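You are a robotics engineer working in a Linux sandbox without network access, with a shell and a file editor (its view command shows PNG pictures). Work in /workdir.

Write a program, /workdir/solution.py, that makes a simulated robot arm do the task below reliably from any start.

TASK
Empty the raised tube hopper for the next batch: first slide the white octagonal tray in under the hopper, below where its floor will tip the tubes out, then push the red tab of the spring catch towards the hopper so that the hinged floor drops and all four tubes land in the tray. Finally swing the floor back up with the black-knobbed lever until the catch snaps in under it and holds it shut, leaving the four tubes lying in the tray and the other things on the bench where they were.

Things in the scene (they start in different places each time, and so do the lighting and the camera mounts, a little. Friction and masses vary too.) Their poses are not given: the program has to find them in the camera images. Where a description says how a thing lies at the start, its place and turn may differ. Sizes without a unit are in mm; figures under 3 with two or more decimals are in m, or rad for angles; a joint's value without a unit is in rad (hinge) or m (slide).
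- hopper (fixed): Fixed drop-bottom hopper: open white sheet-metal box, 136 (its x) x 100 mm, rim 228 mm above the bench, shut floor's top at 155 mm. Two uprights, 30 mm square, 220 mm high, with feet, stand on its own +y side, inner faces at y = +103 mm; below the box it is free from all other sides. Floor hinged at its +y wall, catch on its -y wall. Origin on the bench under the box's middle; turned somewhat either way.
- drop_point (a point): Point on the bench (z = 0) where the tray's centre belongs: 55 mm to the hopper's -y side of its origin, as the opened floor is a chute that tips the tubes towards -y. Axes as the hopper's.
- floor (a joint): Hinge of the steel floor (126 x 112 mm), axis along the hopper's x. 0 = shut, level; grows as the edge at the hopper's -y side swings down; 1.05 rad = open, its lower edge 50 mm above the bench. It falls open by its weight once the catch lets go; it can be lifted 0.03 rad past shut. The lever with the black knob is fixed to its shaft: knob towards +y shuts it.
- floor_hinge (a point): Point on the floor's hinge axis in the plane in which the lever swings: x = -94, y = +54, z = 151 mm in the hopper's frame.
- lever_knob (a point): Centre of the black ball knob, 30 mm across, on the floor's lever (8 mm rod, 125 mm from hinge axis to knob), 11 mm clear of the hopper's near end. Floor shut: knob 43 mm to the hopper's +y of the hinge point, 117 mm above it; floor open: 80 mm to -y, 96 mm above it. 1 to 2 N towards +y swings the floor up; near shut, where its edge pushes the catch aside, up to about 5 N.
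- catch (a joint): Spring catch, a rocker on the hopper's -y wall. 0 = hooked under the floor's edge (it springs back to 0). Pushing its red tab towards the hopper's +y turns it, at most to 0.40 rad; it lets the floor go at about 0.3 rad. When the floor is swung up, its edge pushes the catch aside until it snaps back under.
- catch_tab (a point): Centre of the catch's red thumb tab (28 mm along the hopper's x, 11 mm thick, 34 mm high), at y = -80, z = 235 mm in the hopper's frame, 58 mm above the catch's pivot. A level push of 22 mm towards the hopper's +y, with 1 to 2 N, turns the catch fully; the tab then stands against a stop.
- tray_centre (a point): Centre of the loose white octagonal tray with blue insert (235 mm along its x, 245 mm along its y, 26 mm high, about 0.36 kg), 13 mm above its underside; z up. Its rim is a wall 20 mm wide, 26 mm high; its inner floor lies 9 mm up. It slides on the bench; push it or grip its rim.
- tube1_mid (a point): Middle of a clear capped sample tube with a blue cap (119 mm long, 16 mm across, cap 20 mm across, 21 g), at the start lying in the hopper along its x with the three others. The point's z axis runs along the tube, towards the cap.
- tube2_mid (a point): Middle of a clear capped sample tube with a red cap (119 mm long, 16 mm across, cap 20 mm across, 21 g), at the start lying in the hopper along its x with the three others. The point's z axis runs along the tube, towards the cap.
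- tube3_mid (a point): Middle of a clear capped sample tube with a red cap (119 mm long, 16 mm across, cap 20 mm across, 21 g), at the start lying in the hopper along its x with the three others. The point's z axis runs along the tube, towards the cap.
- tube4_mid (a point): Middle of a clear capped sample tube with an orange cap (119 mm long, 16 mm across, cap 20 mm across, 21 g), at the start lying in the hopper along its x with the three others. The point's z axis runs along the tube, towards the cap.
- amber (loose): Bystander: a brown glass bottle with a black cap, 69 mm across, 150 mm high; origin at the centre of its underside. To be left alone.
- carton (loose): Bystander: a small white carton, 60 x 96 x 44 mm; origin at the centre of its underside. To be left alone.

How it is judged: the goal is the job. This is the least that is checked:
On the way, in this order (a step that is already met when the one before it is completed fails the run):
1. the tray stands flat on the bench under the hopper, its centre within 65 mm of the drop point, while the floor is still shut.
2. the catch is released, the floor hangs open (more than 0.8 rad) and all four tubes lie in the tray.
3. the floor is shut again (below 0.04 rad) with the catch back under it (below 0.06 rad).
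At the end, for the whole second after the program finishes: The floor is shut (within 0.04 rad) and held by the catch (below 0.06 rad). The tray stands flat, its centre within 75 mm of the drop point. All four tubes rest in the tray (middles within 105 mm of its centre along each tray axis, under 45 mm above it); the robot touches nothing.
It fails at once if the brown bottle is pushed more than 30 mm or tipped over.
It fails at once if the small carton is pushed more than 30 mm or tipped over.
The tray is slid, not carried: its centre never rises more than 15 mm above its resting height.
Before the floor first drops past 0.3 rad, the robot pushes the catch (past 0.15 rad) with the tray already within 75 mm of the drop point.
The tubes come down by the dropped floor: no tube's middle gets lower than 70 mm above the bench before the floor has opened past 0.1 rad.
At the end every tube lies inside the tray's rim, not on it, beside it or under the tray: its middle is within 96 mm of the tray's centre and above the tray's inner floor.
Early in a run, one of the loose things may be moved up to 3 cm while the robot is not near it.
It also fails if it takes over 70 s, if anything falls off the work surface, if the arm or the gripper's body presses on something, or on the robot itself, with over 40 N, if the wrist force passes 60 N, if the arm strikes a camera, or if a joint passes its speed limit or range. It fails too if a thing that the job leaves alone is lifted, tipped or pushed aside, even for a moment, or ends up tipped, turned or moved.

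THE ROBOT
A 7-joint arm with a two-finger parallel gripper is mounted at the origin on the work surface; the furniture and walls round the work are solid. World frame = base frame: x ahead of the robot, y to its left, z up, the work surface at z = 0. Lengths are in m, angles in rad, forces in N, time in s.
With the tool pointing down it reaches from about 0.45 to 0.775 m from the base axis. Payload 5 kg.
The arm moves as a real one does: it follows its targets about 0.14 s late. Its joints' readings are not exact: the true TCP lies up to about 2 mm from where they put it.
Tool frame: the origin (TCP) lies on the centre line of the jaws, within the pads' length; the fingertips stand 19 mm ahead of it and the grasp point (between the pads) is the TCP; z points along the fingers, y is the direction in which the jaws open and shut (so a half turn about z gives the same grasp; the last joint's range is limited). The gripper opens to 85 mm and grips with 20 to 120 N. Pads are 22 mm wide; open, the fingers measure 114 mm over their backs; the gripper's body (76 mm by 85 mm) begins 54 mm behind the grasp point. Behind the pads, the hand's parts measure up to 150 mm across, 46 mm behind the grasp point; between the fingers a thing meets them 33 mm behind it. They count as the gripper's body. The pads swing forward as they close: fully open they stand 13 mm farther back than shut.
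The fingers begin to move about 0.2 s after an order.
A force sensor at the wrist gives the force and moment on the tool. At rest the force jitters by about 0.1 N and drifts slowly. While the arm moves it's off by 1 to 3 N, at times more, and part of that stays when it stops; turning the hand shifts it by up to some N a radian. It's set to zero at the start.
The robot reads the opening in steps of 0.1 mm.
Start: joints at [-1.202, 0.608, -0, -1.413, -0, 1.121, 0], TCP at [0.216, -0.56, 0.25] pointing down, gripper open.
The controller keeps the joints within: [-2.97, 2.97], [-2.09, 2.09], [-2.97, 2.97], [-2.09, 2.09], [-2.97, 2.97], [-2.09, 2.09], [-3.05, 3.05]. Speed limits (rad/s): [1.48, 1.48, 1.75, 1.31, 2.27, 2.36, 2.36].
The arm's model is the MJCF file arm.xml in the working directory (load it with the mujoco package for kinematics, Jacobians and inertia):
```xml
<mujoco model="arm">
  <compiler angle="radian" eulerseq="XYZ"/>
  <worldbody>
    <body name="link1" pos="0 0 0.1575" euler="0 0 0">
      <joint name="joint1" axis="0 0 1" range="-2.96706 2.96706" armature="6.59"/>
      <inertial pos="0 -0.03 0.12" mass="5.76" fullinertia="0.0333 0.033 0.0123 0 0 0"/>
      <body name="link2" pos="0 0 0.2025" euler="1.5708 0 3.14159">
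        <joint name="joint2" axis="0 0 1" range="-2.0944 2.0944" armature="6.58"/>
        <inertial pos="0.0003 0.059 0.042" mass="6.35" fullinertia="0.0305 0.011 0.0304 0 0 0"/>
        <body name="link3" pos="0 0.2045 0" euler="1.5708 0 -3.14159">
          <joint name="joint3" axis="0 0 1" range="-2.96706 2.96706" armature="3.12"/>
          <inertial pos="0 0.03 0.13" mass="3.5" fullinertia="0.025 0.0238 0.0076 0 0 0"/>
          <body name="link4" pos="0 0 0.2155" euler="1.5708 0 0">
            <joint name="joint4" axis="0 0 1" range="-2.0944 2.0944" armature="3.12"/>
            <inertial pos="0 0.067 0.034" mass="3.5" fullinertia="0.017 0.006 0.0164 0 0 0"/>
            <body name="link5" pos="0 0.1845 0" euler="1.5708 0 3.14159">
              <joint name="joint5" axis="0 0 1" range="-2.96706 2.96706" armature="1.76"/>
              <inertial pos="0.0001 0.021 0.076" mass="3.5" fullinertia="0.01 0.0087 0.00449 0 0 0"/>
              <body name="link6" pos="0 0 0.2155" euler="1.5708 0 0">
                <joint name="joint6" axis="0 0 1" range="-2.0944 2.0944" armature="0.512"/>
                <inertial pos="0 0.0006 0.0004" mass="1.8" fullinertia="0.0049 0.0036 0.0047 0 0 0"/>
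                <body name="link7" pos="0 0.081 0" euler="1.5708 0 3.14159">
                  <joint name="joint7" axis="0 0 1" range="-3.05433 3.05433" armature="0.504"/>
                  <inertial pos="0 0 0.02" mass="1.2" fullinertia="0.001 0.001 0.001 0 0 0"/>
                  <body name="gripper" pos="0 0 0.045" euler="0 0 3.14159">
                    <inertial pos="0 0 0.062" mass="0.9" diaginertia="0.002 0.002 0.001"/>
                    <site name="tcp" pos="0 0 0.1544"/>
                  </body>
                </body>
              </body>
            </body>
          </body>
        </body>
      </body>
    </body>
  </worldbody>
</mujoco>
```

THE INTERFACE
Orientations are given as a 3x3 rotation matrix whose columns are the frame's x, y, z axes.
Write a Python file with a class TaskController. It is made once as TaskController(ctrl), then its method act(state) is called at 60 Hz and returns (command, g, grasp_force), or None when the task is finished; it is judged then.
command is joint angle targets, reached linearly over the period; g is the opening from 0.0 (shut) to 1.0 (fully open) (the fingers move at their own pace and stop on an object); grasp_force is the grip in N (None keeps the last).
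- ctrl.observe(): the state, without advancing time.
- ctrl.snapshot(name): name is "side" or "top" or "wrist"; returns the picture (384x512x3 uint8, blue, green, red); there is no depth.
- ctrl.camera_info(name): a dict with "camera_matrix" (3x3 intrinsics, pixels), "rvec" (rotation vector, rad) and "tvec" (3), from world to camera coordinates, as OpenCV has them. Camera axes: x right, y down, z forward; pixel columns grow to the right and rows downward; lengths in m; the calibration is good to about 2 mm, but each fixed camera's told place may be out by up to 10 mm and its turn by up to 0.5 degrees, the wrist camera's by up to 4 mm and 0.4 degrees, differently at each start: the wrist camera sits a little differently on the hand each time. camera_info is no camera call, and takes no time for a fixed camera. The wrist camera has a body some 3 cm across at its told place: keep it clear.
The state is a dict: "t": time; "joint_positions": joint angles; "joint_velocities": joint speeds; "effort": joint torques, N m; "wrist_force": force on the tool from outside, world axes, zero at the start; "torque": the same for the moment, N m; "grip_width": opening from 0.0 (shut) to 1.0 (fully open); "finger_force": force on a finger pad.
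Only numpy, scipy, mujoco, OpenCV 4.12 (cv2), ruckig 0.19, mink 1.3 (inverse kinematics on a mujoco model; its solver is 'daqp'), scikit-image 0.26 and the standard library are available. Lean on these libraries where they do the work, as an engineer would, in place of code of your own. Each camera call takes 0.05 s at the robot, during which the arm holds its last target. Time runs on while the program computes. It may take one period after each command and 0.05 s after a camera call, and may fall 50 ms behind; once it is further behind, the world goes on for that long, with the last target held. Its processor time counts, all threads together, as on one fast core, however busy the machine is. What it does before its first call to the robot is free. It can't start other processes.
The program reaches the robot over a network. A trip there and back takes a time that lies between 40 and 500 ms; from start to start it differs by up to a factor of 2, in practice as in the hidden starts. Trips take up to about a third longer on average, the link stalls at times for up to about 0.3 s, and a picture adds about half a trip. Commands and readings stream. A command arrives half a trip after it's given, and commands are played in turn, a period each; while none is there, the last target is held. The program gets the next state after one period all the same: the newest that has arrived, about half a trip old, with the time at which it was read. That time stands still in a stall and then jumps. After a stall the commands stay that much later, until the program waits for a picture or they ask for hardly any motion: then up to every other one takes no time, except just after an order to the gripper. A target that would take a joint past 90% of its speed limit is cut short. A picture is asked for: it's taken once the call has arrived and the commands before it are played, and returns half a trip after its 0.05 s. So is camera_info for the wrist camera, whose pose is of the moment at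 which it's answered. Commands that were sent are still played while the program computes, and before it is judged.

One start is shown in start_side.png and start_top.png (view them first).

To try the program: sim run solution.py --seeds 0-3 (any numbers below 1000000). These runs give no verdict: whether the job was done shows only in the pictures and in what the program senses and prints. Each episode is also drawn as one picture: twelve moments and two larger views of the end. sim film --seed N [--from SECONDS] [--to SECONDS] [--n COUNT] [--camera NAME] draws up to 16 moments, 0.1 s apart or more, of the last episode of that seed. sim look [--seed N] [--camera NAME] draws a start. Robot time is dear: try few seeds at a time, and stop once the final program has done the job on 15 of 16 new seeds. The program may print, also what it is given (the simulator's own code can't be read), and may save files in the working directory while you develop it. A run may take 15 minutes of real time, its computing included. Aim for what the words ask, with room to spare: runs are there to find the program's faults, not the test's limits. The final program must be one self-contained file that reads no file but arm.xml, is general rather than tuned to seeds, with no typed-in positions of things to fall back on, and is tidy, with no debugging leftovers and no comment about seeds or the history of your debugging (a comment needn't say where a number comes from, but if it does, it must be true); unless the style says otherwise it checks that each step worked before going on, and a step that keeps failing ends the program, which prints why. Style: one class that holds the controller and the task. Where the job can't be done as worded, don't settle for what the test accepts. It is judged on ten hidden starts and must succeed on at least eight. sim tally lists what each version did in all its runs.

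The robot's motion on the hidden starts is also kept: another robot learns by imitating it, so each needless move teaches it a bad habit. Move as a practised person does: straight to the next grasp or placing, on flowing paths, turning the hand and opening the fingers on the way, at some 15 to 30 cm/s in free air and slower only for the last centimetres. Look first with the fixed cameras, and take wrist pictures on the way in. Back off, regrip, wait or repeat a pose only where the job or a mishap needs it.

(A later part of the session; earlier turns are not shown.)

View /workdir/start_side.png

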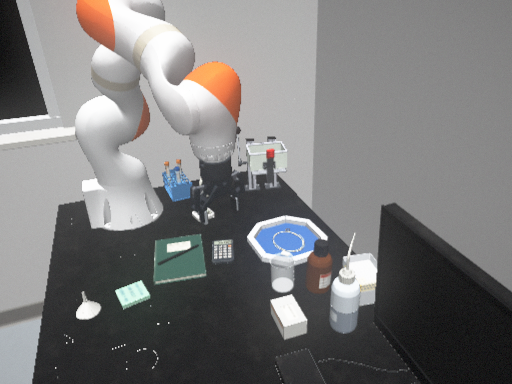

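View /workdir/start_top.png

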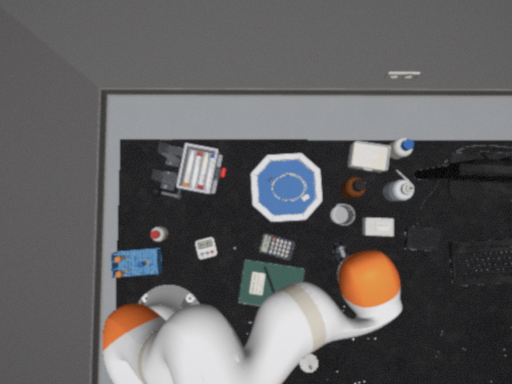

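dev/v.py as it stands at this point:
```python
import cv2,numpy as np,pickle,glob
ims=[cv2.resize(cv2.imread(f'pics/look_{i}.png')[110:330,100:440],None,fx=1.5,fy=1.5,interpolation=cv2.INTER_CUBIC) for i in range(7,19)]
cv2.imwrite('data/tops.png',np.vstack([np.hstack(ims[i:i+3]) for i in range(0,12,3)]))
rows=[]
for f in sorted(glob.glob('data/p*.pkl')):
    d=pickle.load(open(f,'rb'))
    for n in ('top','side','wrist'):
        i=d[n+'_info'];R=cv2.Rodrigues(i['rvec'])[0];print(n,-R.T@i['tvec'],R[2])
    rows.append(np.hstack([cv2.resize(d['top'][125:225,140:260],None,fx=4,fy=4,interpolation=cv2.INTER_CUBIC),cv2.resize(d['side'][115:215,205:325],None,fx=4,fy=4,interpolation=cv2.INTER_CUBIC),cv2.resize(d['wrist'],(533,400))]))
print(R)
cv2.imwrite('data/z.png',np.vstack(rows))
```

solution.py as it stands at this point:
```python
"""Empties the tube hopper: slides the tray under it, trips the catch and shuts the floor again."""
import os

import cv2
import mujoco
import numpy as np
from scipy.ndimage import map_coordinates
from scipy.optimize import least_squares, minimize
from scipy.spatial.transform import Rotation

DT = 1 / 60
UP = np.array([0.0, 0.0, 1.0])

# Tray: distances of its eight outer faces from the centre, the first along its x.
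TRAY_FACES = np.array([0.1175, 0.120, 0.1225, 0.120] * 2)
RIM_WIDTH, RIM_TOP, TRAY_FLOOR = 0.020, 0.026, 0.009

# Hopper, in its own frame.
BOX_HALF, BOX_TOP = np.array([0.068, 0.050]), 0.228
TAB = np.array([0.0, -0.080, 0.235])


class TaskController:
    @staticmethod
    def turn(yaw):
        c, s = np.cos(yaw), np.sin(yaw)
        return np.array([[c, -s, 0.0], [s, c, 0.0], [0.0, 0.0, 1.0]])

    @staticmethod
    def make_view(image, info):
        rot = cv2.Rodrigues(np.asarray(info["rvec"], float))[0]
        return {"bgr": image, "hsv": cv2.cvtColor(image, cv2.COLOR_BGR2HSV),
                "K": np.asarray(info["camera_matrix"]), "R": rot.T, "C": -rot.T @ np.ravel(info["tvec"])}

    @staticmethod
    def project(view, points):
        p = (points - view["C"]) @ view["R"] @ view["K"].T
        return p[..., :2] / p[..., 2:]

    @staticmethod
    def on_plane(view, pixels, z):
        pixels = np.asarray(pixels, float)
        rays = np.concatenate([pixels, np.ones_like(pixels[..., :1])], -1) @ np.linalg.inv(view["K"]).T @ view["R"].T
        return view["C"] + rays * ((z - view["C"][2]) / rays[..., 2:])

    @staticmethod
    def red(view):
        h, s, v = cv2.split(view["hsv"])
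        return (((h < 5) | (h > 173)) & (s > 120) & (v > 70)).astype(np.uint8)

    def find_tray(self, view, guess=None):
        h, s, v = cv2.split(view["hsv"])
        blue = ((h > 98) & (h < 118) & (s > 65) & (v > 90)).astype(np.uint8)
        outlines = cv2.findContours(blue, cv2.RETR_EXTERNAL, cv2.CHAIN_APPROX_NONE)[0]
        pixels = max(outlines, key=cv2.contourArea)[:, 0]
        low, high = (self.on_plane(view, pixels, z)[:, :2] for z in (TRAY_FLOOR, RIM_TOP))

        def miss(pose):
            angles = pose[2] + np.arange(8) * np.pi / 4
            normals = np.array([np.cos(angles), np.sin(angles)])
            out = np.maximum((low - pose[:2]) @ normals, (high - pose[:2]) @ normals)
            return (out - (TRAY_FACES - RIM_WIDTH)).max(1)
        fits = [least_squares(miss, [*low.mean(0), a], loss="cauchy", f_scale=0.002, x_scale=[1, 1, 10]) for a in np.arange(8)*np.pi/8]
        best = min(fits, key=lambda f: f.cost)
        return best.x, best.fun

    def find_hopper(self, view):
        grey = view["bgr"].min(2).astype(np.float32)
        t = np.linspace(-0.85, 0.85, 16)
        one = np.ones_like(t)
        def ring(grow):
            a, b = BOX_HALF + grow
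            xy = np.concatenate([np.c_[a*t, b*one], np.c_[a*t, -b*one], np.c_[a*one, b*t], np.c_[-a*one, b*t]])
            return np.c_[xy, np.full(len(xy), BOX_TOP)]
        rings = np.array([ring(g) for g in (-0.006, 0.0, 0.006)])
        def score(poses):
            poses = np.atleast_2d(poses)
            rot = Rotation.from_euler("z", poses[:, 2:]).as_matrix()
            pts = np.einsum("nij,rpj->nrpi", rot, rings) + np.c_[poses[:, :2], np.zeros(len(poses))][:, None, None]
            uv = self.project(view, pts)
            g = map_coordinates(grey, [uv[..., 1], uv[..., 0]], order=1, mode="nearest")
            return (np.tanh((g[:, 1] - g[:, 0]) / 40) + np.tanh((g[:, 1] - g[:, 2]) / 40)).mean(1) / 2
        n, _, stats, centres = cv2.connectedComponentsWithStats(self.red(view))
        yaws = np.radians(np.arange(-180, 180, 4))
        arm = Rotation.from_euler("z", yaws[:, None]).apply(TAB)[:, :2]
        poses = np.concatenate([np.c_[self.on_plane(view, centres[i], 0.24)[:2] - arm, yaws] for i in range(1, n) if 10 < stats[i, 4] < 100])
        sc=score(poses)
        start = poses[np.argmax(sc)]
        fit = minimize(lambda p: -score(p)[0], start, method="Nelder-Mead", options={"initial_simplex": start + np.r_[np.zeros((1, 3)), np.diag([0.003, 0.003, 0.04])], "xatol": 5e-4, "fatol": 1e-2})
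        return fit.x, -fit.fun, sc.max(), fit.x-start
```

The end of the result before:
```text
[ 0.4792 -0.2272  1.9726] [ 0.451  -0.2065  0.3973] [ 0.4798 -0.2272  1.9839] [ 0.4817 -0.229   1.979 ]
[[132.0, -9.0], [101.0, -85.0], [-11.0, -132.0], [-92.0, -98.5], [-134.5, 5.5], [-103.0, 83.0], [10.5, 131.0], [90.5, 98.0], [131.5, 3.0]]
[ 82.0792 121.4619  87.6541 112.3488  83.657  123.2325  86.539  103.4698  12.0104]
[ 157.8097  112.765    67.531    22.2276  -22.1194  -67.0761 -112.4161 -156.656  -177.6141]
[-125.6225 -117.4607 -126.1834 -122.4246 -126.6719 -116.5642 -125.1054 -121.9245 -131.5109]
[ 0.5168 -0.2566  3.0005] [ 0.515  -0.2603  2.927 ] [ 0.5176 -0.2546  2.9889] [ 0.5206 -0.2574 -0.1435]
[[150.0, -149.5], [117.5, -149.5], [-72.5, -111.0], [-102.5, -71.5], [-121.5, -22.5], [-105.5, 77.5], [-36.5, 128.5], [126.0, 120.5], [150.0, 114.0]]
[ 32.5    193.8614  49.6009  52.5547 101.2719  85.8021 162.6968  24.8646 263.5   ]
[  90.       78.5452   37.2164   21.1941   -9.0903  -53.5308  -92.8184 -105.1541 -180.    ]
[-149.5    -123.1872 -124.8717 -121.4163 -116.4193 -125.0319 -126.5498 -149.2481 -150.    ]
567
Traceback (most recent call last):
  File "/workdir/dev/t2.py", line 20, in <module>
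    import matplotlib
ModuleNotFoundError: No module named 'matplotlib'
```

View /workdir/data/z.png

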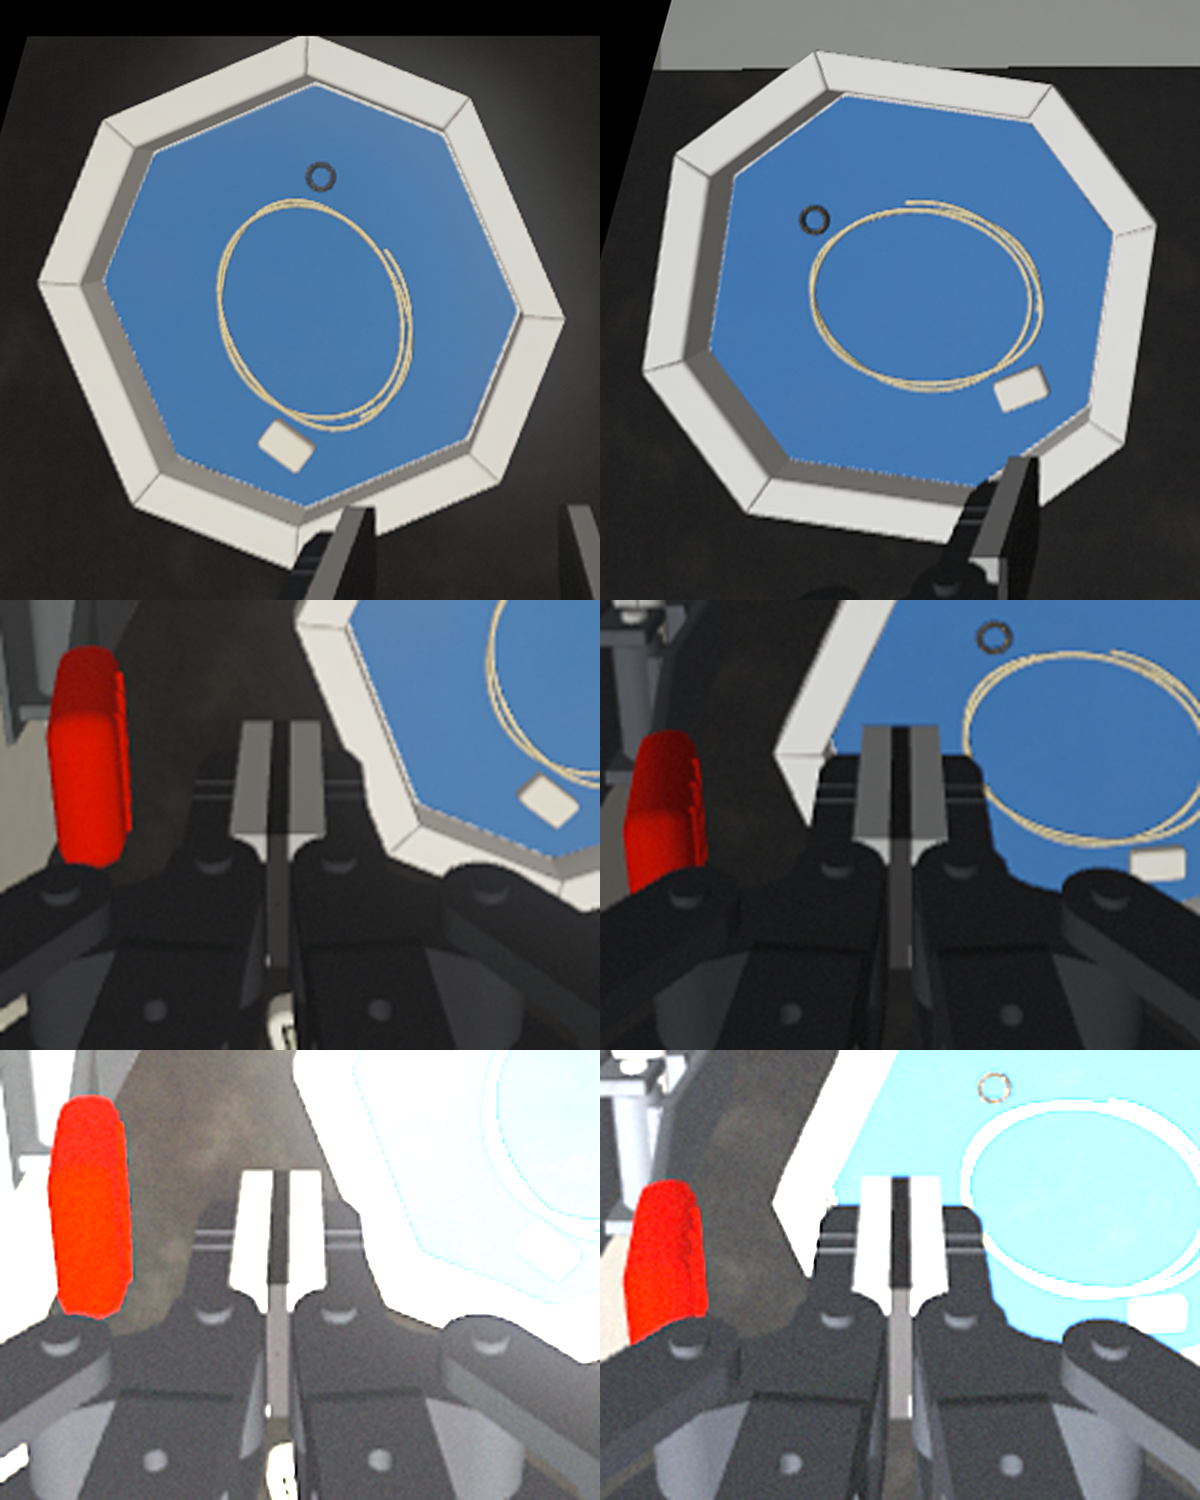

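```bash
cd /workdir; cat > dev/t3.py <<'E'
import sys;sys.path.insert(0,'dev')
from explore import *
import pickle,glob,time
np.set_printoptions(precision=4,suppress=True,linewidth=150)
T=TaskController.__new__(TaskController);T.model = mujoco.MjModel.from_xml_path("arm.xml");T.data = mujoco.MjData(T.model)
d=pickle.load(open('data/e_0.574.pkl','rb'))
for x,s in d['tr'][::9]:
    print(round(s['t'],2),x,((T.fk(s['joint_positions'])[0]-x[:3])*1e3).round(1),s['wrist_force'].round(1),round(s['grip_width'],2))
for f in sorted(glob.glob('data/e_*.pkl')):
    d=pickle.load(open(f,'rb'));v=d['w3'];p,R=v['tcp']
    uv=T.project(v,p+np.array([[.011,0,.019],[.011,0,-.019]])@R.T);print(uv)
    print(v['bgr'][258:270,238:278].mean((0,2)).round())
E
python dev/t3.py
```

```text
0.0 [ 0.2163 -0.5596  0.2503 -1.202 ] [-0. -0.  0.] [0. 0. 0.] 1.0
0.72 [ 0.2176 -0.5588  0.2501 -1.1967] [-1.3 -0.8  0.2] [-0.2  0.  -0.3] 1.0
0.87 [ 0.2244 -0.5545  0.249  -1.1695] [-7.8 -4.9  1.3] [-0.2 -0.5  0.1] 1.0
1.02 [ 0.2391 -0.5452  0.2465 -1.1101] [-19.7 -12.5   3.3] [-0.3 -0.7  0.6] 0.79
1.16 [ 0.2625 -0.5303  0.2425 -1.0159] [-34.8 -22.1   5.8] [-1.3 -1.   0.5] 0.54
1.32 [ 0.2937 -0.5106  0.2373 -0.8906] [-48.  -30.6   8.1] [-1.4 -1.9 -0.3] 0.5
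1.47 [ 0.3305 -0.4873  0.2311 -0.7426] [-59.2 -37.8  10. ] [ 0.   0.1 -1.4] 0.5
1.62 [ 0.3701 -0.4622  0.2244 -0.5831] [-66.1 -42.4  11.2] [ 0.6  0.3 -0.9] 0.5
1.76 [ 0.4094 -0.4373  0.2178 -0.4251] [-70.  -44.9  11.9] [ 1.  -1.1 -0.5] 0.5
1.92 [ 0.4451 -0.4146  0.2118 -0.2812] [-64.1 -41.2  10.9] [-1.2  0.4  1.6] 0.5
2.07 [ 0.4747 -0.3959  0.2068 -0.1622] [-55.5 -35.7   9.4] [ 1.4  1.  -1.3] 0.5
2.22 [ 0.4962 -0.3823  0.2032 -0.0756] [-43.  -27.7   7.3] [ 0.6  2.9 -1. ] 0.5
2.36 [ 0.5091 -0.3741  0.201  -0.0239] [-29.9 -19.2   5.1] [ 0.4  2.9 -0.3] 0.5
2.51 [ 0.5143 -0.3708  0.2001 -0.0028] [-15.6 -10.    2.6] [0.8 2.4 0.2] 0.5
2.66 [ 0.515  -0.3703  0.2     0.    ] [-5.2 -3.3  0.9] [-0.4  2.7 -0.7] 0.5
2.81 [ 0.515  -0.3703  0.2     0.    ] [-0.9 -0.5  0.1] [-0.2  2.1 -0.3] 0.5
2.96 [ 0.515  -0.3703  0.2     0.    ] [-0.1 -0.1  0. ] [-0.5  2.2 -0.3] 0.5
3.67 [ 0.515  -0.3701  0.1991  0.    ] [-0.  -0.2  0.9] [-0.1  2.  -0.1] 0.5
3.83 [ 0.515  -0.3653  0.1798  0.    ] [ 0.  -5.1 20.1] [-0.3  1.9  0.2] 0.5
3.97 [ 0.515  -0.3563  0.1439  0.    ] [  0.1 -12.8  50.8] [-0.   1.8  2.1] 0.5
4.12 [ 0.515  -0.3508  0.1217  0.    ] [  0.3 -12.   46.9] [-1.3  1.4  1. ] 0.5
4.28 [ 0.515  -0.3503  0.12    0.    ] [ 0.1 -4.3 17.2] [ 0.2  2.9 -1.1] 0.5
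4.42 [ 0.515  -0.3503  0.12    0.    ] [-0.1 -0.6  2.5] [-0.8  2.4 -1. ] 0.5
4.57 [ 0.515  -0.3503  0.12    0.    ] [-0.  -0.   0.3] [-0.1  2.4  0.2] 0.5
5.07 [ 0.5156 -0.3495  0.1207  0.0016] [-0.6 -0.9 -0.7] [-0.4  2.1  0.3] 0.5
5.22 [ 0.5209 -0.3415  0.1273  0.0157] [-5.9 -8.8 -7.2] [-0.4  2.1  0. ] 0.5
5.38 [ 0.5334 -0.3227  0.1427  0.0489] [-16.5 -24.7 -20.3] [-1.3  2.  -1.1] 0.36
5.53 [ 0.5522 -0.2945  0.1658  0.0985] [-27.8 -41.7 -34.2] [-2.7  1.2 -0.9] 0.1
5.67 [ 0.5739 -0.2619  0.1925  0.156 ] [-36.  -54.4 -44.5] [-0.5  0.8 -1.9] 0.0
5.82 [ 0.5944 -0.2311  0.2178  0.2105] [-37.1 -56.3 -46. ] [-0.3  1.9 -1.4] 0.0
5.97 [ 0.61   -0.2077  0.237   0.2517] [-30.  -46.  -37.5] [-0.9  3.4 -0.4] 0.0
6.12 [ 0.6184 -0.1951  0.2474  0.2741] [-19.4 -30.  -24.5] [-0.   3.   0.9] 0.0
6.27 [ 0.6205 -0.1919  0.25    0.2798] [ -8.7 -13.6 -11.1] [-0.   1.6  0.7] 0.0
6.42 [ 0.6206 -0.1918  0.25    0.2798] [-1.9 -3.  -2.5] [-0.3  3.2  0.3] 0.0
6.57 [ 0.6206 -0.1918  0.25    0.2798] [-0.2 -0.4 -0.3] [-0.7  2.5 -0.2] 0.0
6.72 [ 0.6206 -0.1918  0.25    0.2798] [-0. -0. -0.] [-1.   2.6 -0.2] 0.0
6.87 [ 0.6189 -0.186   0.25    0.2798] [ 1.7 -5.8 -0. ] [-0.8  2.2 -0.1] 0.0
7.02 [ 0.6137 -0.168   0.25    0.2798] [  6.6 -22.9  -0. ] [-0.3  1.3  0.2] 0.0
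7.17 [ 0.6091 -0.1519  0.25    0.2798] [  8.2 -28.7  -0.1] [ 0.   1.7 -0. ] 0.0
7.33 [ 0.6081 -0.1486  0.25    0.2798] [  4.2 -14.4   0. ] [-1.7  3.1 -0.1] 0.0
7.47 [ 0.6081 -0.1486  0.25    0.2798] [ 1.  -3.1  0.1] [-0.9  3.3 -0. ] 0.0
7.62 [ 0.6081 -0.1486  0.25    0.2798] [ 0.1 -0.3  0. ] [-0.7  2.2  0.1] 0.0
8.55 [ 0.6081 -0.1483  0.2508  0.2798] [ 0.1 -0.3 -0.8] [-0.8  2.2 -0.2] 0.0
8.69 [ 0.6064 -0.1425  0.2677  0.2798] [  1.7  -6.1 -17.7] [-0.9  2.  -0.5] 0.0
8.85 [ 0.6033 -0.1317  0.2991  0.2798] [  4.2 -14.9 -43.5] [-0.9  1.8 -1.4] 0.0
8.99 [ 0.6014 -0.1251  0.3185  0.2798] [  4.2 -14.6 -42.7] [-2.   1.8 -0.2] 0.0
9.14 [ 0.6012 -0.1246  0.32    0.2798] [  1.9  -5.6 -16.3] [-0.1  1.8  1. ] 0.0
9.29 [ 0.6012 -0.1246  0.32    0.2798] [ 0.5 -0.9 -2.5] [-0.5  2.6  0.9] 0.0
9.45 [ 0.6012 -0.1246  0.32    0.2798] [ 0.1 -0.1 -0.3] [-0.9  2.5 -0.1] 0.0
9.94 [ 0.5983 -0.1228  0.3202  0.2798] [ 2.9 -1.7 -0.3] [-0.9  2.1  0.3] 0.0
10.09 [ 0.5765 -0.1098  0.3221  0.2798] [ 24.4 -14.5  -2.1] [0.2 1.7 0.1] 0.0
10.24 [ 0.5377 -0.0868  0.3254  0.2798] [ 54.6 -32.5  -4.7] [0.7 0.1 0. ] 0.0
10.4 [ 0.5012 -0.0651  0.3285  0.2798] [ 62.  -36.6  -5.1] [-0.3  1.8 -0.5] 0.0
10.54 [ 0.4844 -0.0551  0.3299  0.2798] [ 43.6 -25.4  -3.2] [-1.   3.4 -0.7] 0.0
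10.7 [ 0.4833 -0.0544  0.33    0.2798] [13.7 -7.8 -0.8] [-1.7  5.   0.1] 0.0
10.85 [ 0.4833 -0.0544  0.33    0.2798] [ 2.1 -1.1 -0. ] [-1.6  2.4  0.2] 0.0
10.99 [ 0.4833 -0.0544  0.33    0.2798] [ 0.3 -0.1  0. ] [-0.2  2.1 -0.2] 0.0
11.48 [ 0.4828 -0.0529  0.3268  0.2798] [ 0.4 -1.5  3.2] [-0.4  2.2 -0. ] 0.0
11.63 [ 0.48   -0.043   0.3062  0.2798] [  3.3 -11.3  23.4] [-0.5  2.   0.5] 0.0
11.78 [ 0.4764 -0.0305  0.2802  0.2798] [  5.8 -19.7  41. ] [-0.4  1.6  2.4] 0.0
11.94 [ 0.475  -0.0256  0.2701  0.2798] [  4.1 -13.5  27.9] [0.1 2.1 0.8] 0.0
12.08 [ 0.475  -0.0256  0.27    0.2798] [ 1.2 -3.9  8.2] [-0.7  3.8 -1.7] 0.0
12.23 [ 0.475  -0.0256  0.27    0.2798] [ 0.1 -0.5  1.1] [-0.1  2.2 -0.2] 0.0
[[258.0839 234.685 ]
 [257.6522 276.1973]]
[ 87. 108. 106. 106. 106. 106. 106. 106. 106. 107. 105.  67.  27.  30.  31.  31.  30.  33.  65. 110. 107. 107. 106. 106. 107. 107. 107. 107. 108.
  98.  42.  42.  44.  44.  45.  45.  45.  46.  46.  47.]
[[258.1063 234.6957]
 [257.6811 276.2173]]
[32. 32. 32. 32. 33. 31. 32. 55. 91. 93. 91. 92. 91. 91. 91. 92. 92. 92. 79. 16. 21. 21. 21. 20. 20. 48. 96. 92. 91. 91. 92. 91. 92. 91. 92. 92. 78.
 32. 31. 31.]
```

```bash
cd /workdir; cat > solution.py <<'E'
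"""Empties the tube hopper: slides the tray under it, trips the catch and shuts the floor again.

The hand points straight down throughout, so its pose is (x, y, z, yaw). Things on the bench have
poses (x, y, yaw). The job is a generator that yields one command per control period.
"""
import itertools

import cv2
import mujoco
import numpy as np
from scipy.ndimage import map_coordinates
from scipy.optimize import least_squares, minimize
from scipy.spatial.transform import Rotation

DT = 1 / 60
TRIES = 3
FAST, SLIDE, SLOW = 0.26, 0.17, 0.04  # m/s
TURN_RATE = 1.0  # rad/s

# Hand.
STROKE = 0.085
TIP = 0.019  # fingertips ahead of the TCP
FINGER_BACK = 0.014  # back of a shut finger from the centre line

# Tray: its eight outer faces' distances from the centre, the first along its x.
TRAY_FACES = np.array([0.1175, 0.126, 0.1225, 0.126] * 2)
RIM_WIDTH, RIM_TOP, TRAY_FLOOR = 0.020, 0.026, 0.009
RIM_OPENING = 0.046 / STROKE
GRIP_HEIGHT = TRAY_FLOOR + TIP + 0.004
HOVER_HEIGHT = 0.19  # the fingertips clear the bottle

# Hopper, in its own frame.
BOX_HALF, BOX_TOP, FLOOR_TOP = np.array([0.068, 0.050]), 0.228, 0.155
TAB, TAB_HALF = np.array([0.0, -0.080, 0.235]), np.array([0.014, 0.0055, 0.017])
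TAB_PUSH = 0.020  # between letting the floor go and meeting the stop
HINGE, LEVER, KNOB_RADIUS = np.array([-0.094, 0.054, 0.151]), 0.125, 0.015
LEVER_SHUT, FLOOR_OPEN = np.arctan2(0.043, 0.117), 1.05
TRAY_GOAL = np.array([0.0, -0.060, 0.0])  # 5 mm short of the drop point: room for the wrist at the tab


class StepFailed(Exception):
    """A step of the job could not be done; the message says why."""


class TaskController:
    def __init__(self, ctrl):
        self.ctrl = ctrl
        self.model = mujoco.MjModel.from_xml_path("arm.xml")
        self.data = mujoco.MjData(self.model)
        self.state = ctrl.observe()
        self.q = np.array(self.state["joint_positions"], float)
        pos, rot = self.forward(self.q)
        self.pose = np.r_[pos, np.arctan2(rot[1, 0], rot[0, 0])]
        self.opening = 1.0
        self.lens, cam_rot, cam_pos = self.calibration("wrist")
        self.mount_rot, self.mount_pos = rot.T @ cam_rot, rot.T @ (cam_pos - pos)
        self.hopper = None
        self.job = self.run()

    def act(self, state):
        self.state = state
        try:
            return next(self.job, None)
        except StepFailed as failure:
            print(f"Stopped: {failure}")
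            return None

    # ------------------------------------------------------------------ the job

    def run(self):
        top = self.look("top")
        self.hopper = self.find_hopper(top)
        yield from self.place_tray(top)
        yield from self.drop_floor()
        yield from self.shut_floor()
        print("Done")

    def place_tray(self, top):
        tray = self.find_tray(top)
        room = self.free_room(top, tray)
        grip = self.choose_grip(tray, room)
        self.opening = RIM_OPENING
        yield from self.move([(self.raised(grip, HOVER_HEIGHT), FAST)])
        tray = self.find_tray(self.look("wrist"))
        grip = self.choose_grip(tray, room, grip)
        hit = yield from self.move([(self.raised(grip, 0.08), FAST), (self.raised(grip, 0.05), SLIDE),
                                    (grip, 2 * SLOW)], blend=0.35, limit=12)
        self.opening = 0.0
        yield self.command()
        self.hopper[:2] += self.top_camera_error(self.look("top"), tray)
        yield from self.until(lambda: self.gap() < RIM_WIDTH + 0.002, 1.0)
        print("gap", self.gap(), hit)
        path = self.slide_path(tray, grip)
        hit = yield from self.move([(p, SLIDE) for p in path], blend=0.5, limit=25)
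        print("gap", self.gap(), hit)
        self.opening = RIM_OPENING * 0.8
        yield from self.until(lambda: self.gap() > RIM_WIDTH + 0.006, 1.0)
        yield from self.move([(self.raised(self.pose, 0.07), FAST, 0.0), (self.raised(self.pose, 0.235), FAST),
                              (self.at_hopper([-0.005, -0.125, 0.25]), FAST)], blend=0.4)

    def drop_floor(self):
        view = self.look("wrist", shut=True)
        self.hopper = self.refine_hopper(view)
        touch = TAB[1] - TAB_HALF[1] - FINGER_BACK
        z = TAB[2] + 0.008
        hit = yield from self.move([(self.at_hopper([0, touch - 0.004, z]), 0.1),
                                    (self.at_hopper([0, touch + TAB_PUSH, z]), SLOW)], blend=0.25, limit=10)
        self.look("wrist")
        front = self.behind_knob(FLOOR_OPEN, 0.018)
        yield from self.move([(self.at_hopper([0, touch - 0.008, z]), 0.12),
                              (self.at_hopper([-0.05, touch - 0.008, 0.25]), 0.18), (front, 0.18)], blend=0.3)
        self.look("wrist")

    def shut_floor(self):
        arc = [(self.behind_knob(FLOOR_OPEN), 0.07)]
        arc += [(self.behind_knob(a), 0.12) for a in np.linspace(0.95, 0.2, 8)]
        arc += [(self.behind_knob(a), SLOW * 0.75) for a in (0.1, -0.02)]
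        hit = yield from self.move(arc, blend=0.25, limit=14)
        self.look("wrist")
        yield from self.move([(self.behind_knob(0.0, 0.012), 0.08),
                              (self.raised(self.behind_knob(0.0, 0.03), 0.325), 0.18)], blend=0.3)
        self.look("wrist")

    # ------------------------------------------------------------------ planning

    @staticmethod
    def wrap(angle):
        return (angle + np.pi) % (2 * np.pi) - np.pi

    @staticmethod
    def turn(yaw):
        c, s = np.cos(yaw), np.sin(yaw)
        return np.array([[c, -s, 0.0], [s, c, 0.0], [0.0, 0.0, 1.0]])

    def to_world(self, pose, points):
        """Points given in the frame of a thing that stands at pose (x, y, yaw)."""
        return np.asarray(points) @ self.turn(pose[2]).T + [pose[0], pose[1], 0.0]

    @staticmethod
    def raised(pose, z):
        return np.array([pose[0], pose[1], z, pose[3]])

    def at_hopper(self, point):
        """Hand pose at a point of the hopper's frame, jaws along the hopper's y."""
        return np.r_[self.to_world(self.hopper, point), self.hopper[2]]

    def behind_knob(self, floor_angle, gap=0.0):
        """Hand pose with a finger's back `gap` short of the knob at this angle of the floor."""
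        lean = LEVER_SHUT - floor_angle
        knob = HINGE + LEVER * np.array([0.0, np.sin(lean), np.cos(lean)])
        return self.at_hopper(knob + [0.0, -(KNOB_RADIUS + FINGER_BACK + gap), 0.002])

    def slide_path(self, tray, grip):
        """Hand poses that slide the tray straight to its goal and turn the held face to the hopper's -y."""
        swing = self.wrap(self.hopper[2] - grip[3])
        arm = grip[:3] - [tray[0], tray[1], 0.0]
        shift = self.to_world(self.hopper, TRAY_GOAL)[:2] - tray[:2]
        return np.array([np.r_[self.to_world([*(tray[:2] + s * shift), s * swing], arm), grip[3] + s * swing]
                         for s in np.linspace(0, 1, 11)])

    def choose_grip(self, tray, room, previous=None):
        """The grip on the rim that needs the least turning while the hand keeps clear of other things."""
        options = []
        for face, distance in enumerate(TRAY_FACES):
            yaw = self.wrap(tray[2] + face * np.pi / 4 + np.pi / 2)
            swing = abs(self.wrap(self.hopper[2] - yaw))
            if swing < np.radians(100):
                grip = np.r_[self.to_world([*tray[:2], yaw], [0.0, RIM_WIDTH / 2 - distance, GRIP_HEIGHT]), yaw]
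                clear = room(self.slide_path(tray, grip)[:6])
                cost = swing + 40 * max(0.045 - clear, 0.0)
                if previous is not None:
                    cost += 0.5 * abs(self.wrap(previous[3] - yaw))
                options.append((cost, clear, grip))
        _, clear, grip = min(options, key=lambda option: option[0])
        if clear < 0.005:
            raise StepFailed("there is no room for the hand at the tray's rim")
        return grip

    # ------------------------------------------------------------------ motion

    def forward(self, q):
        self.data.qpos[:] = q
        mujoco.mj_kinematics(self.model, self.data)
        return self.data.site_xpos[0].copy(), self.data.site_xmat[0].reshape(3, 3).copy()

    def inverse(self, pose):
        """Joint angles for a hand pose near the last one; joint 3 stays put, so the elbow stays up."""
        q, free, jacobian = self.q.copy(), [0, 1, 3, 4, 5, 6], np.zeros((6, 7))
        wanted = self.turn(pose[3]) @ np.diag([1.0, -1.0, -1.0])
        for _ in range(3):
            pos, rot = self.forward(q)
            mujoco.mj_comPos(self.model, self.data)
            mujoco.mj_jacSite(self.model, self.data, jacobian[:3], jacobian[3:], 0)
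            error = np.r_[pose[:3] - pos, Rotation.from_matrix(wanted @ rot.T).as_rotvec()]
            q[free] += np.linalg.solve(jacobian[:, free], error)
        if np.any(np.abs(q) > self.model.jnt_range[:, 1] - 0.02):
            raise StepFailed("the next pose is out of the arm's reach")
        return q

    def command(self):
        return self.q, self.opening, 40.0

    def gap(self):
        return self.state["grip_width"] * STROKE

    def until(self, condition, timeout):
        for _ in range(round(timeout / DT)):
            if condition():
                return True
            yield self.command()
        return False

    def move(self, legs, blend=0.55, limit=20.0):
        """Moves through legs (pose, speed[, opening ordered at the leg's end]) without stopping.

        The constant-speed polyline is smoothed over `blend` seconds. If the wrist force changes by
        more than `limit`, the hand stops where it met the load and True is returned.
        """
        poses, times, orders = [self.pose], [0.0], []
        for pose, speed, *opening in legs:
            step = np.r_[pose[:3] - poses[-1][:3], self.wrap(pose[3] - poses[-1][3])]
            poses.append(poses[-1] + step)
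            times.append(times[-1] + max(np.linalg.norm(step[:3]) / speed, abs(step[3]) / TURN_RATE, 1e-6))
            orders += [(times[-1], value) for value in opening]
        window = np.hanning(round(blend / DT) + 2)[1:-1]
        clock = np.arange(-len(window) + 2, np.ceil(times[-1] / DT) + len(window)) * DT
        path = np.transpose([np.convolve(np.interp(clock, times, axis), window / window.sum(), "valid")
                             for axis in np.transpose(poses)])
        rest = np.array(self.state["wrist_force"])
        for i, pose in enumerate(path):
            if np.linalg.norm(self.state["wrist_force"] - rest) > limit:
                yield from self.fall_back(path[:i + 1])
                return True
            while orders and i * DT >= orders[0][0]:
                self.opening = orders.pop(0)[1]
            self.pose, self.q = pose, self.inverse(pose)
            yield self.command()
        return False

    def fall_back(self, path):
        """Withdraws the targets that ran ahead of the hand along this path."""
        here = self.forward(self.state["joint_positions"])[0]
        reached = np.argmin(np.linalg.norm(path[:, :3] - here, axis=1))
        for pose in path[reached:-1][::-1]:
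            self.pose, self.q = pose, self.inverse(pose)
            yield self.command()

    # ------------------------------------------------------------------ cameras

    def calibration(self, name):
        """Intrinsics, orientation and position of a camera in the world."""
        info = self.ctrl.camera_info(name)
        rot = cv2.Rodrigues(np.asarray(info["rvec"], float))[0].T
        return np.asarray(info["camera_matrix"]), rot, -rot @ np.ravel(info["tvec"])

    def look(self, name, shut=False):
        image = self.ctrl.snapshot(name)
        self.state = self.ctrl.observe()
        if name == "wrist":
            if shut:
                self.centre_wrist_camera(image)
            pos, rot = self.forward(self.state["joint_positions"])
            lens, rot, pos = self.lens, rot @ self.mount_rot, pos + rot @ self.mount_pos
        else:
            lens, rot, pos = self.calibration(name)
        return {"bgr": image, "hsv": cv2.cvtColor(image, cv2.COLOR_BGR2HSV), "lens": lens, "rot": rot, "pos": pos}

    def centre_wrist_camera(self, image):
        """Corrects the camera's place along the jaws from the shut pads: two grey strips beside a dark slit."""
        view = {"lens": self.lens, "rot": self.mount_rot, "pos": self.mount_pos}
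        across = np.array([0.0, 0.0025, 0.0045, 0.006, 0.008, 0.010])
        weights = np.array([-1.0, 1.0, 1.0, 1.0, -1.0, -1.0])
        points = np.array([[0.011, side * y, z] for z in (-0.008, -0.004, 0.0) for side in (-1, 1) for y in across])
        shifts = np.arange(-0.007, 0.007, 0.0001)
        grey = cv2.GaussianBlur(image.mean(2), (0, 0), 1.0)
        match = self.sample(view, grey, points - shifts[:, None, None] * [0, 1, 0]) @ np.tile(weights, 6)
        self.mount_pos[1] += shifts[match > 0.9 * match.max()].mean()

    @staticmethod
    def project(view, points):
        p = (points - view["pos"]) @ view["rot"] @ view["lens"].T
        return p[..., :2] / p[..., 2:]

    @staticmethod
    def on_plane(view, pixels, z):
        """The (x, y) at height z seen in these pixels."""
        pixels = np.asarray(pixels, float)
        rays = np.concatenate([pixels, np.ones_like(pixels[..., :1])], -1)
        rays = rays @ np.linalg.inv(view["lens"]).T @ view["rot"].T
        return (view["pos"] + rays * (z - view["pos"][2]) / rays[..., 2:])[..., :2]

    def sample(self, view, image, points):
        pixels = self.project(view, points)
        return map_coordinates(image, [pixels[..., 1], pixels[..., 0]], output=float, order=1, mode="nearest")

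    @staticmethod
    def red(view):
        hue, saturation, value = cv2.split(view["hsv"])
        return (((hue < 6) | (hue > 173)) & (saturation > 120) & (value > 50)).astype(np.uint8)

    @staticmethod
    def blue(view):
        return cv2.inRange(view["hsv"], (99, 66, 70), (117, 255, 255)) // 255

    # ------------------------------------------------------------------ finding things

    def find_tray(self, view):
        """Fits the octagon to the outline of the blue insert."""
        outlines = cv2.findContours(self.blue(view), cv2.RETR_EXTERNAL, cv2.CHAIN_APPROX_NONE)[0]
        pixels = max(outlines, key=cv2.contourArea)[:, 0]
        pixels = pixels[::1 + len(pixels) // 200]
        low, high = (self.on_plane(view, pixels, z) for z in (TRAY_FLOOR, RIM_TOP))

        def misfit(pose):
            # The insert ends at the foot of a wall that faces the camera, else behind the wall's top edge.
            angles = pose[2] + np.arange(8) * np.pi / 4
            normals = np.array([np.cos(angles), np.sin(angles)])
            reach = np.maximum((low - pose[:2]) @ normals, (high - pose[:2]) @ normals)
            return (reach - (TRAY_FACES - RIM_WIDTH - 0.001)).max(1)

        centre = (low.min(0) + low.max(0)) / 2
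        fits = [least_squares(misfit, [*centre, yaw], loss="cauchy", f_scale=0.003, x_scale=[1, 1, 10], max_nfev=12)
                for yaw in np.arange(6) * np.pi / 6]
        best = min(fits, key=lambda fit: fit.cost)
        if np.mean(np.abs(best.fun) < 0.004) < 0.5:
            raise StepFailed("the tray is not to be seen")
        return best.x

    def top_camera_error(self, top, tray):
        """What to add to places seen by the top camera, from its view of the tray at a known pose."""
        edge = np.array([self.to_world([*tray[:2], tray[2] + face * np.pi / 4],
                                       [[[distance - RIM_WIDTH + d, along, 0.015] for along in np.linspace(-0.03, 0.03, 6)]
                                        for d in (-0.005, 0.004)])
                         for face, distance in enumerate(TRAY_FACES)])
        steps = np.arange(-0.026, 0.027, 0.002)
        shifts = np.array(list(itertools.product(steps, steps, [0.0])))
        blue = self.sample(top, cv2.GaussianBlur(self.blue(top).astype(np.float32), (0, 0), 1.0),
                           edge + shifts[:, None, None, None])
        match = (blue[:, :, 0] - blue[:, :, 1]).mean(2)
        best = np.argmax(match.sum(1))
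        print("topmatch", match[best].round(2), shifts[best])
        return -shifts[best, :2] if np.sum(match[best] > 0.4) >= 2 else np.zeros(2)

    def free_room(self, top, tray):
        """A function that gives the least distance from the hand, over some poses, to the things round the tray."""
        hue, saturation, value = cv2.split(cv2.GaussianBlur(top["hsv"], (3, 3), 0))
        pixels = np.dstack(np.meshgrid(np.arange(value.shape[1]), np.arange(value.shape[0])))
        ground = self.on_plane(top, pixels, 0.0)
        radius = np.linalg.norm(ground - tray[:2], axis=2)
        near = (radius > 0.14) & (radius < 0.26)
        near &= np.linalg.norm(ground - self.hopper[:2], axis=2) > 0.2
        bright = value > np.median(value[near]) + 45
        brown = (hue < 25) & (saturation > 110) & (value > 35)
        tall = cv2.morphologyEx((bright | brown).astype(np.uint8), cv2.MORPH_OPEN, np.ones((5, 5))) > 0
        # Low things can meet only the fingers, tall ones the whole hand: half sizes along the tool's x and y.
        parts = [(ground[near & bright], [0.014, 0.040]), (ground[near & tall], [0.022, 0.072]),
                 (ground[near & tall], [0.040, 0.044])]

        def room(poses):
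            return min(np.linalg.norm(np.maximum(np.abs((points - pose[:2]) @ self.turn(pose[3])[:2, :2]) - half, 0),
                                      axis=1).min(initial=1.0)
                       for points, half in parts for pose in poses)
        return room

    def rim_match(self, view, grey, poses, width):
        """For each hopper pose, how well its rim lies on a bright line (at most 1)."""
        along = np.linspace(-0.85, 0.85, 20)
        square = np.array([corner for t in along for corner in ((t, 1), (t, -1), (1, t), (-1, t))])
        outward = np.trunc(square)
        rings = np.array([np.c_[square * BOX_HALF + outward * d, np.full(len(square), BOX_TOP)]
                          for d in (-width, 0.0, width)])
        inner, rim, outer = np.moveaxis(self.sample(view, grey, np.array([self.to_world(p, rings) for p in poses])), 1, 0)
        return (np.tanh((rim - inner) / 40) + np.tanh((rim - outer) / 40)).mean(1) / 2

    def fit_rim(self, view, grey, start, width):
        simplex = start + np.r_[np.zeros((1, 3)), np.diag([0.003, 0.003, 0.03])]
        fit = minimize(lambda pose: -self.rim_match(view, grey, [pose], width)[0], start, method="Nelder-Mead",
                       options={"initial_simplex": simplex, "xatol": 5e-4, "fatol": 1e-2})
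        return fit.x, -fit.fun

    def find_hopper(self, top):
        """Tries each small red patch as the tab, at every turn of the box, and fits the rim."""
        _, _, stats, centres = cv2.connectedComponentsWithStats(self.red(top))
        tabs = self.on_plane(top, centres[(stats[:, 4] > 10) & (stats[:, 4] < 120)], TAB[2])
        starts = [np.r_[tab - (self.turn(yaw) @ TAB)[:2] * 1.025, yaw]
                  for tab in tabs for yaw in np.radians(np.arange(-180, 180, 4))]
        if starts:
            grey = top["bgr"].min(2)
            pose, match = self.fit_rim(top, grey, starts[np.argmax(self.rim_match(top, grey, starts, 0.006))], 0.006)
            if match > 0.2:
                return pose
        raise StepFailed("the hopper is not to be seen")

    def find_tab(self, view, pose):
        """The hopper pose, shifted so that the tab's outline covers the red patch nearest to it."""
        corners = TAB + TAB_HALF * np.array(list(itertools.product((-1, 1), repeat=3)))
        _, _, stats, centres = cv2.connectedComponentsWithStats(self.red(view))
        pose = np.array(pose)
        for _ in range(2):
            hull = cv2.moments(cv2.convexHull(self.project(view, self.to_world(pose, corners)).astype(np.float32)))
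            expected = np.array([hull["m10"], hull["m01"]]) / hull["m00"]
            patches = centres[(stats[:, 4] > 0.3 * hull["m00"]) & (stats[:, 4] < 1.6 * hull["m00"])]
            if not len(patches):
                raise StepFailed("the catch's tab is not to be seen")
            seen = patches[np.argmin(np.linalg.norm(patches - expected, axis=1))]
            pose[:2] += self.on_plane(view, seen, TAB[2]) - self.on_plane(view, expected, TAB[2])
        return pose

    def refine_hopper(self, view):
        """The hopper's turn from its rim and its place from the tab, in a close view."""
        grey = cv2.GaussianBlur(view["bgr"].min(2), (0, 0), 2.0)
        by_tab = self.find_tab(view, self.hopper)
        by_rim, match = self.fit_rim(view, grey, by_tab, 0.005)
        out = self.find_tab(view, by_rim)
        print("hopper", self.hopper.round(4), by_rim.round(4), out.round(4), round(match, 2))
        return out
E
cat > dev/t4.py <<'E'
import sys;sys.path.insert(0,'.')
from solution import *
import pickle,glob,time
np.set_printoptions(precision=4,suppress=True,linewidth=150)
T=TaskController.__new__(TaskController)
cv=lambda v:dict(v,lens=v['K'],rot=v['R'],pos=v['C'])
for f in sorted(glob.glob('data/e_*.pkl')):
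    d=pickle.load(open(f,'rb'));T.hopper=T.find_hopper(cv(d['top0']));tr=T.find_tray(cv(d['w1']));print(tr,T.find_tray(cv(d['w2'])),T.find_tray(cv(d['top0'])))
    t=time.time();T.hopper[:2]+=T.top_camera_error(cv(d['top1']),tr);print(time.time()-t)
    for k in('w3','w4','w5'):
        v=cv(d[k]);p,R=v['tcp'];T.lens=v['K'];T.mount_rot=R.T@v['R'];T.mount_pos=R.T@(v['C']-p);T.centre_wrist_camera(v['bgr']);v['pos']=p+R@T.mount_pos;print(k,T.mount_pos)
        t=time.time();T.refine_hopper(v);print(time.time()-t)
v0=cv(d['top0']);out=[]
for i in range(7,59):
    im=cv2.imread(f'pics/look_{i}.png');v=dict(v0,bgr=im,hsv=cv2.cvtColor(im,cv2.COLOR_BGR2HSV))
    t=time.time();T.hopper=T.find_hopper(v);tr=T.find_tray(v);room=T.free_room(v,tr);g=T.choose_grip(tr,room);t=time.time()-t
    print(i,T.hopper,g,round(np.degrees(T.hopper[2]-g[3])),room(T.slide_path(tr,g)[:6]).round(3),round(t,2))
    im=cv2.resize(im,None,fx=1,fy=1)
    for pts,half in room.__closure__[0].cell_contents[:2]:
        uv=T.project(v,np.c_[pts,0*pts[:,0]]).round().astype(int);im[uv[:,1],uv[:,0]]=(0,255,255) if half[0]<.02 else (255,0,255)
    cv2.polylines(im,[T.project(v,T.to_world(g[[0,1,3]],[[.022,.072,0],[.022,-.072,0],[-.022,-.072,0],[-.022,.072,0]])).round().astype(np.int32)],True,(0,255,0))
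    out.append(im[115:275,135:385])
cv2.imwrite('data/z.png',np.vstack([np.hstack(out[i:i+6]) for i in range(4,52,6)]))
E
python dev/t4.py
```

View /workdir/data/z.png

```text
[ 0.4786 -0.2274  1.976 ] [ 0.4792 -0.2275  1.9755] [ 0.4484 -0.2077  1.9889]
topmatch [0.63 0.   0.05 0.   0.   0.18 0.76 0.74] [-0.008  0.008  0.   ]
0.009720325469970703
w3 [ 0.0818  0.0031 -0.1237]
hopper [0.5458 0.0208 0.0459] [0.5427 0.0199 0.0465] [0.5428 0.0166 0.0465] 0.4
0.013420581817626953
w4 [ 0.0818  0.0031 -0.1236]
hopper [0.5458 0.0208 0.0459] [0.5431 0.0178 0.0524] [0.5428 0.0166 0.0524] 0.57
0.012503385543823242
w5 [ 0.0818  0.0031 -0.1236]
hopper [0.5458 0.0208 0.0459] [0.5467 0.0191 0.0527] [0.5443 0.0181 0.0527] 0.47
0.013621091842651367
[ 0.5172 -0.256  -0.1451] [ 0.5177 -0.2558  3.001 ] [ 0.515  -0.2606  2.9938]
topmatch [0.6  0.75 0.74 0.18 0.   0.   0.11 0.  ] [0.01  0.004 0.   ]
0.007386445999145508
w3 [ 0.0818 -0.0002 -0.1236]
hopper [ 0.5636 -0.0325  0.2798] [ 0.5613 -0.0312  0.2653] [ 0.5699 -0.0334  0.2653] 0.35
0.01633000373840332
w4 [ 0.0818 -0.0001 -0.1236]
hopper [ 0.5636 -0.0325  0.2798] [ 0.5626 -0.0345  0.2771] [ 0.5626 -0.0353  0.2771] 0.47
0.01325368881225586
w5 [ 0.0818 -0.0001 -0.1236]
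hopper [ 0.5636 -0.0325  0.2798] [ 0.5653 -0.0324  0.2868] [ 0.5625 -0.0341  0.2868] 0.5
0.013782978057861328
7 [ 0.5498 -0.005   0.1996] [ 0.4655 -0.3019  0.032   0.5307] -19 0.038 0.09
8 [0.569  0.0099 0.2947] [ 0.455  -0.3312  0.032   0.1876] 6 0.049 0.07
9 [ 0.5646  0.0242 -0.0392] [ 0.4303 -0.332   0.032  -0.2496] 12 0.067 0.08
10 [ 0.5344 -0.0158 -0.2807] [ 0.4268 -0.2893  0.032  -1.2392] 55 0.043 0.07
11 [0.5582 0.025  0.1528] [ 0.4199 -0.3945  0.032  -0.2892] 25 0.05 0.07
12 [ 0.5701 -0.0321  0.3736] [ 0.4176 -0.3268  0.032  -0.4539] 47 0.041 0.07
13 [0.5581 0.0101 0.3449] [ 0.4719 -0.3198  0.032   0.057 ] 16 0.053 0.07
Traceback (most recent call last):
  File "/workdir/dev/t4.py", line 16, in <module>
    t=time.time();T.hopper=T.find_hopper(v);tr=T.find_tray(v);room=T.free_room(v,tr);g=T.choose_grip(tr,room);t=time.time()-t
                                                                                       ~~~~~~~~~~~~~^^^^^^^^^
  File "/workdir/solution.py", line 176, in choose_grip
    raise StepFailed("there is no room for the hand at the tray's rim")
solution.StepFailed: there is no room for the hand at the tray's rim
```

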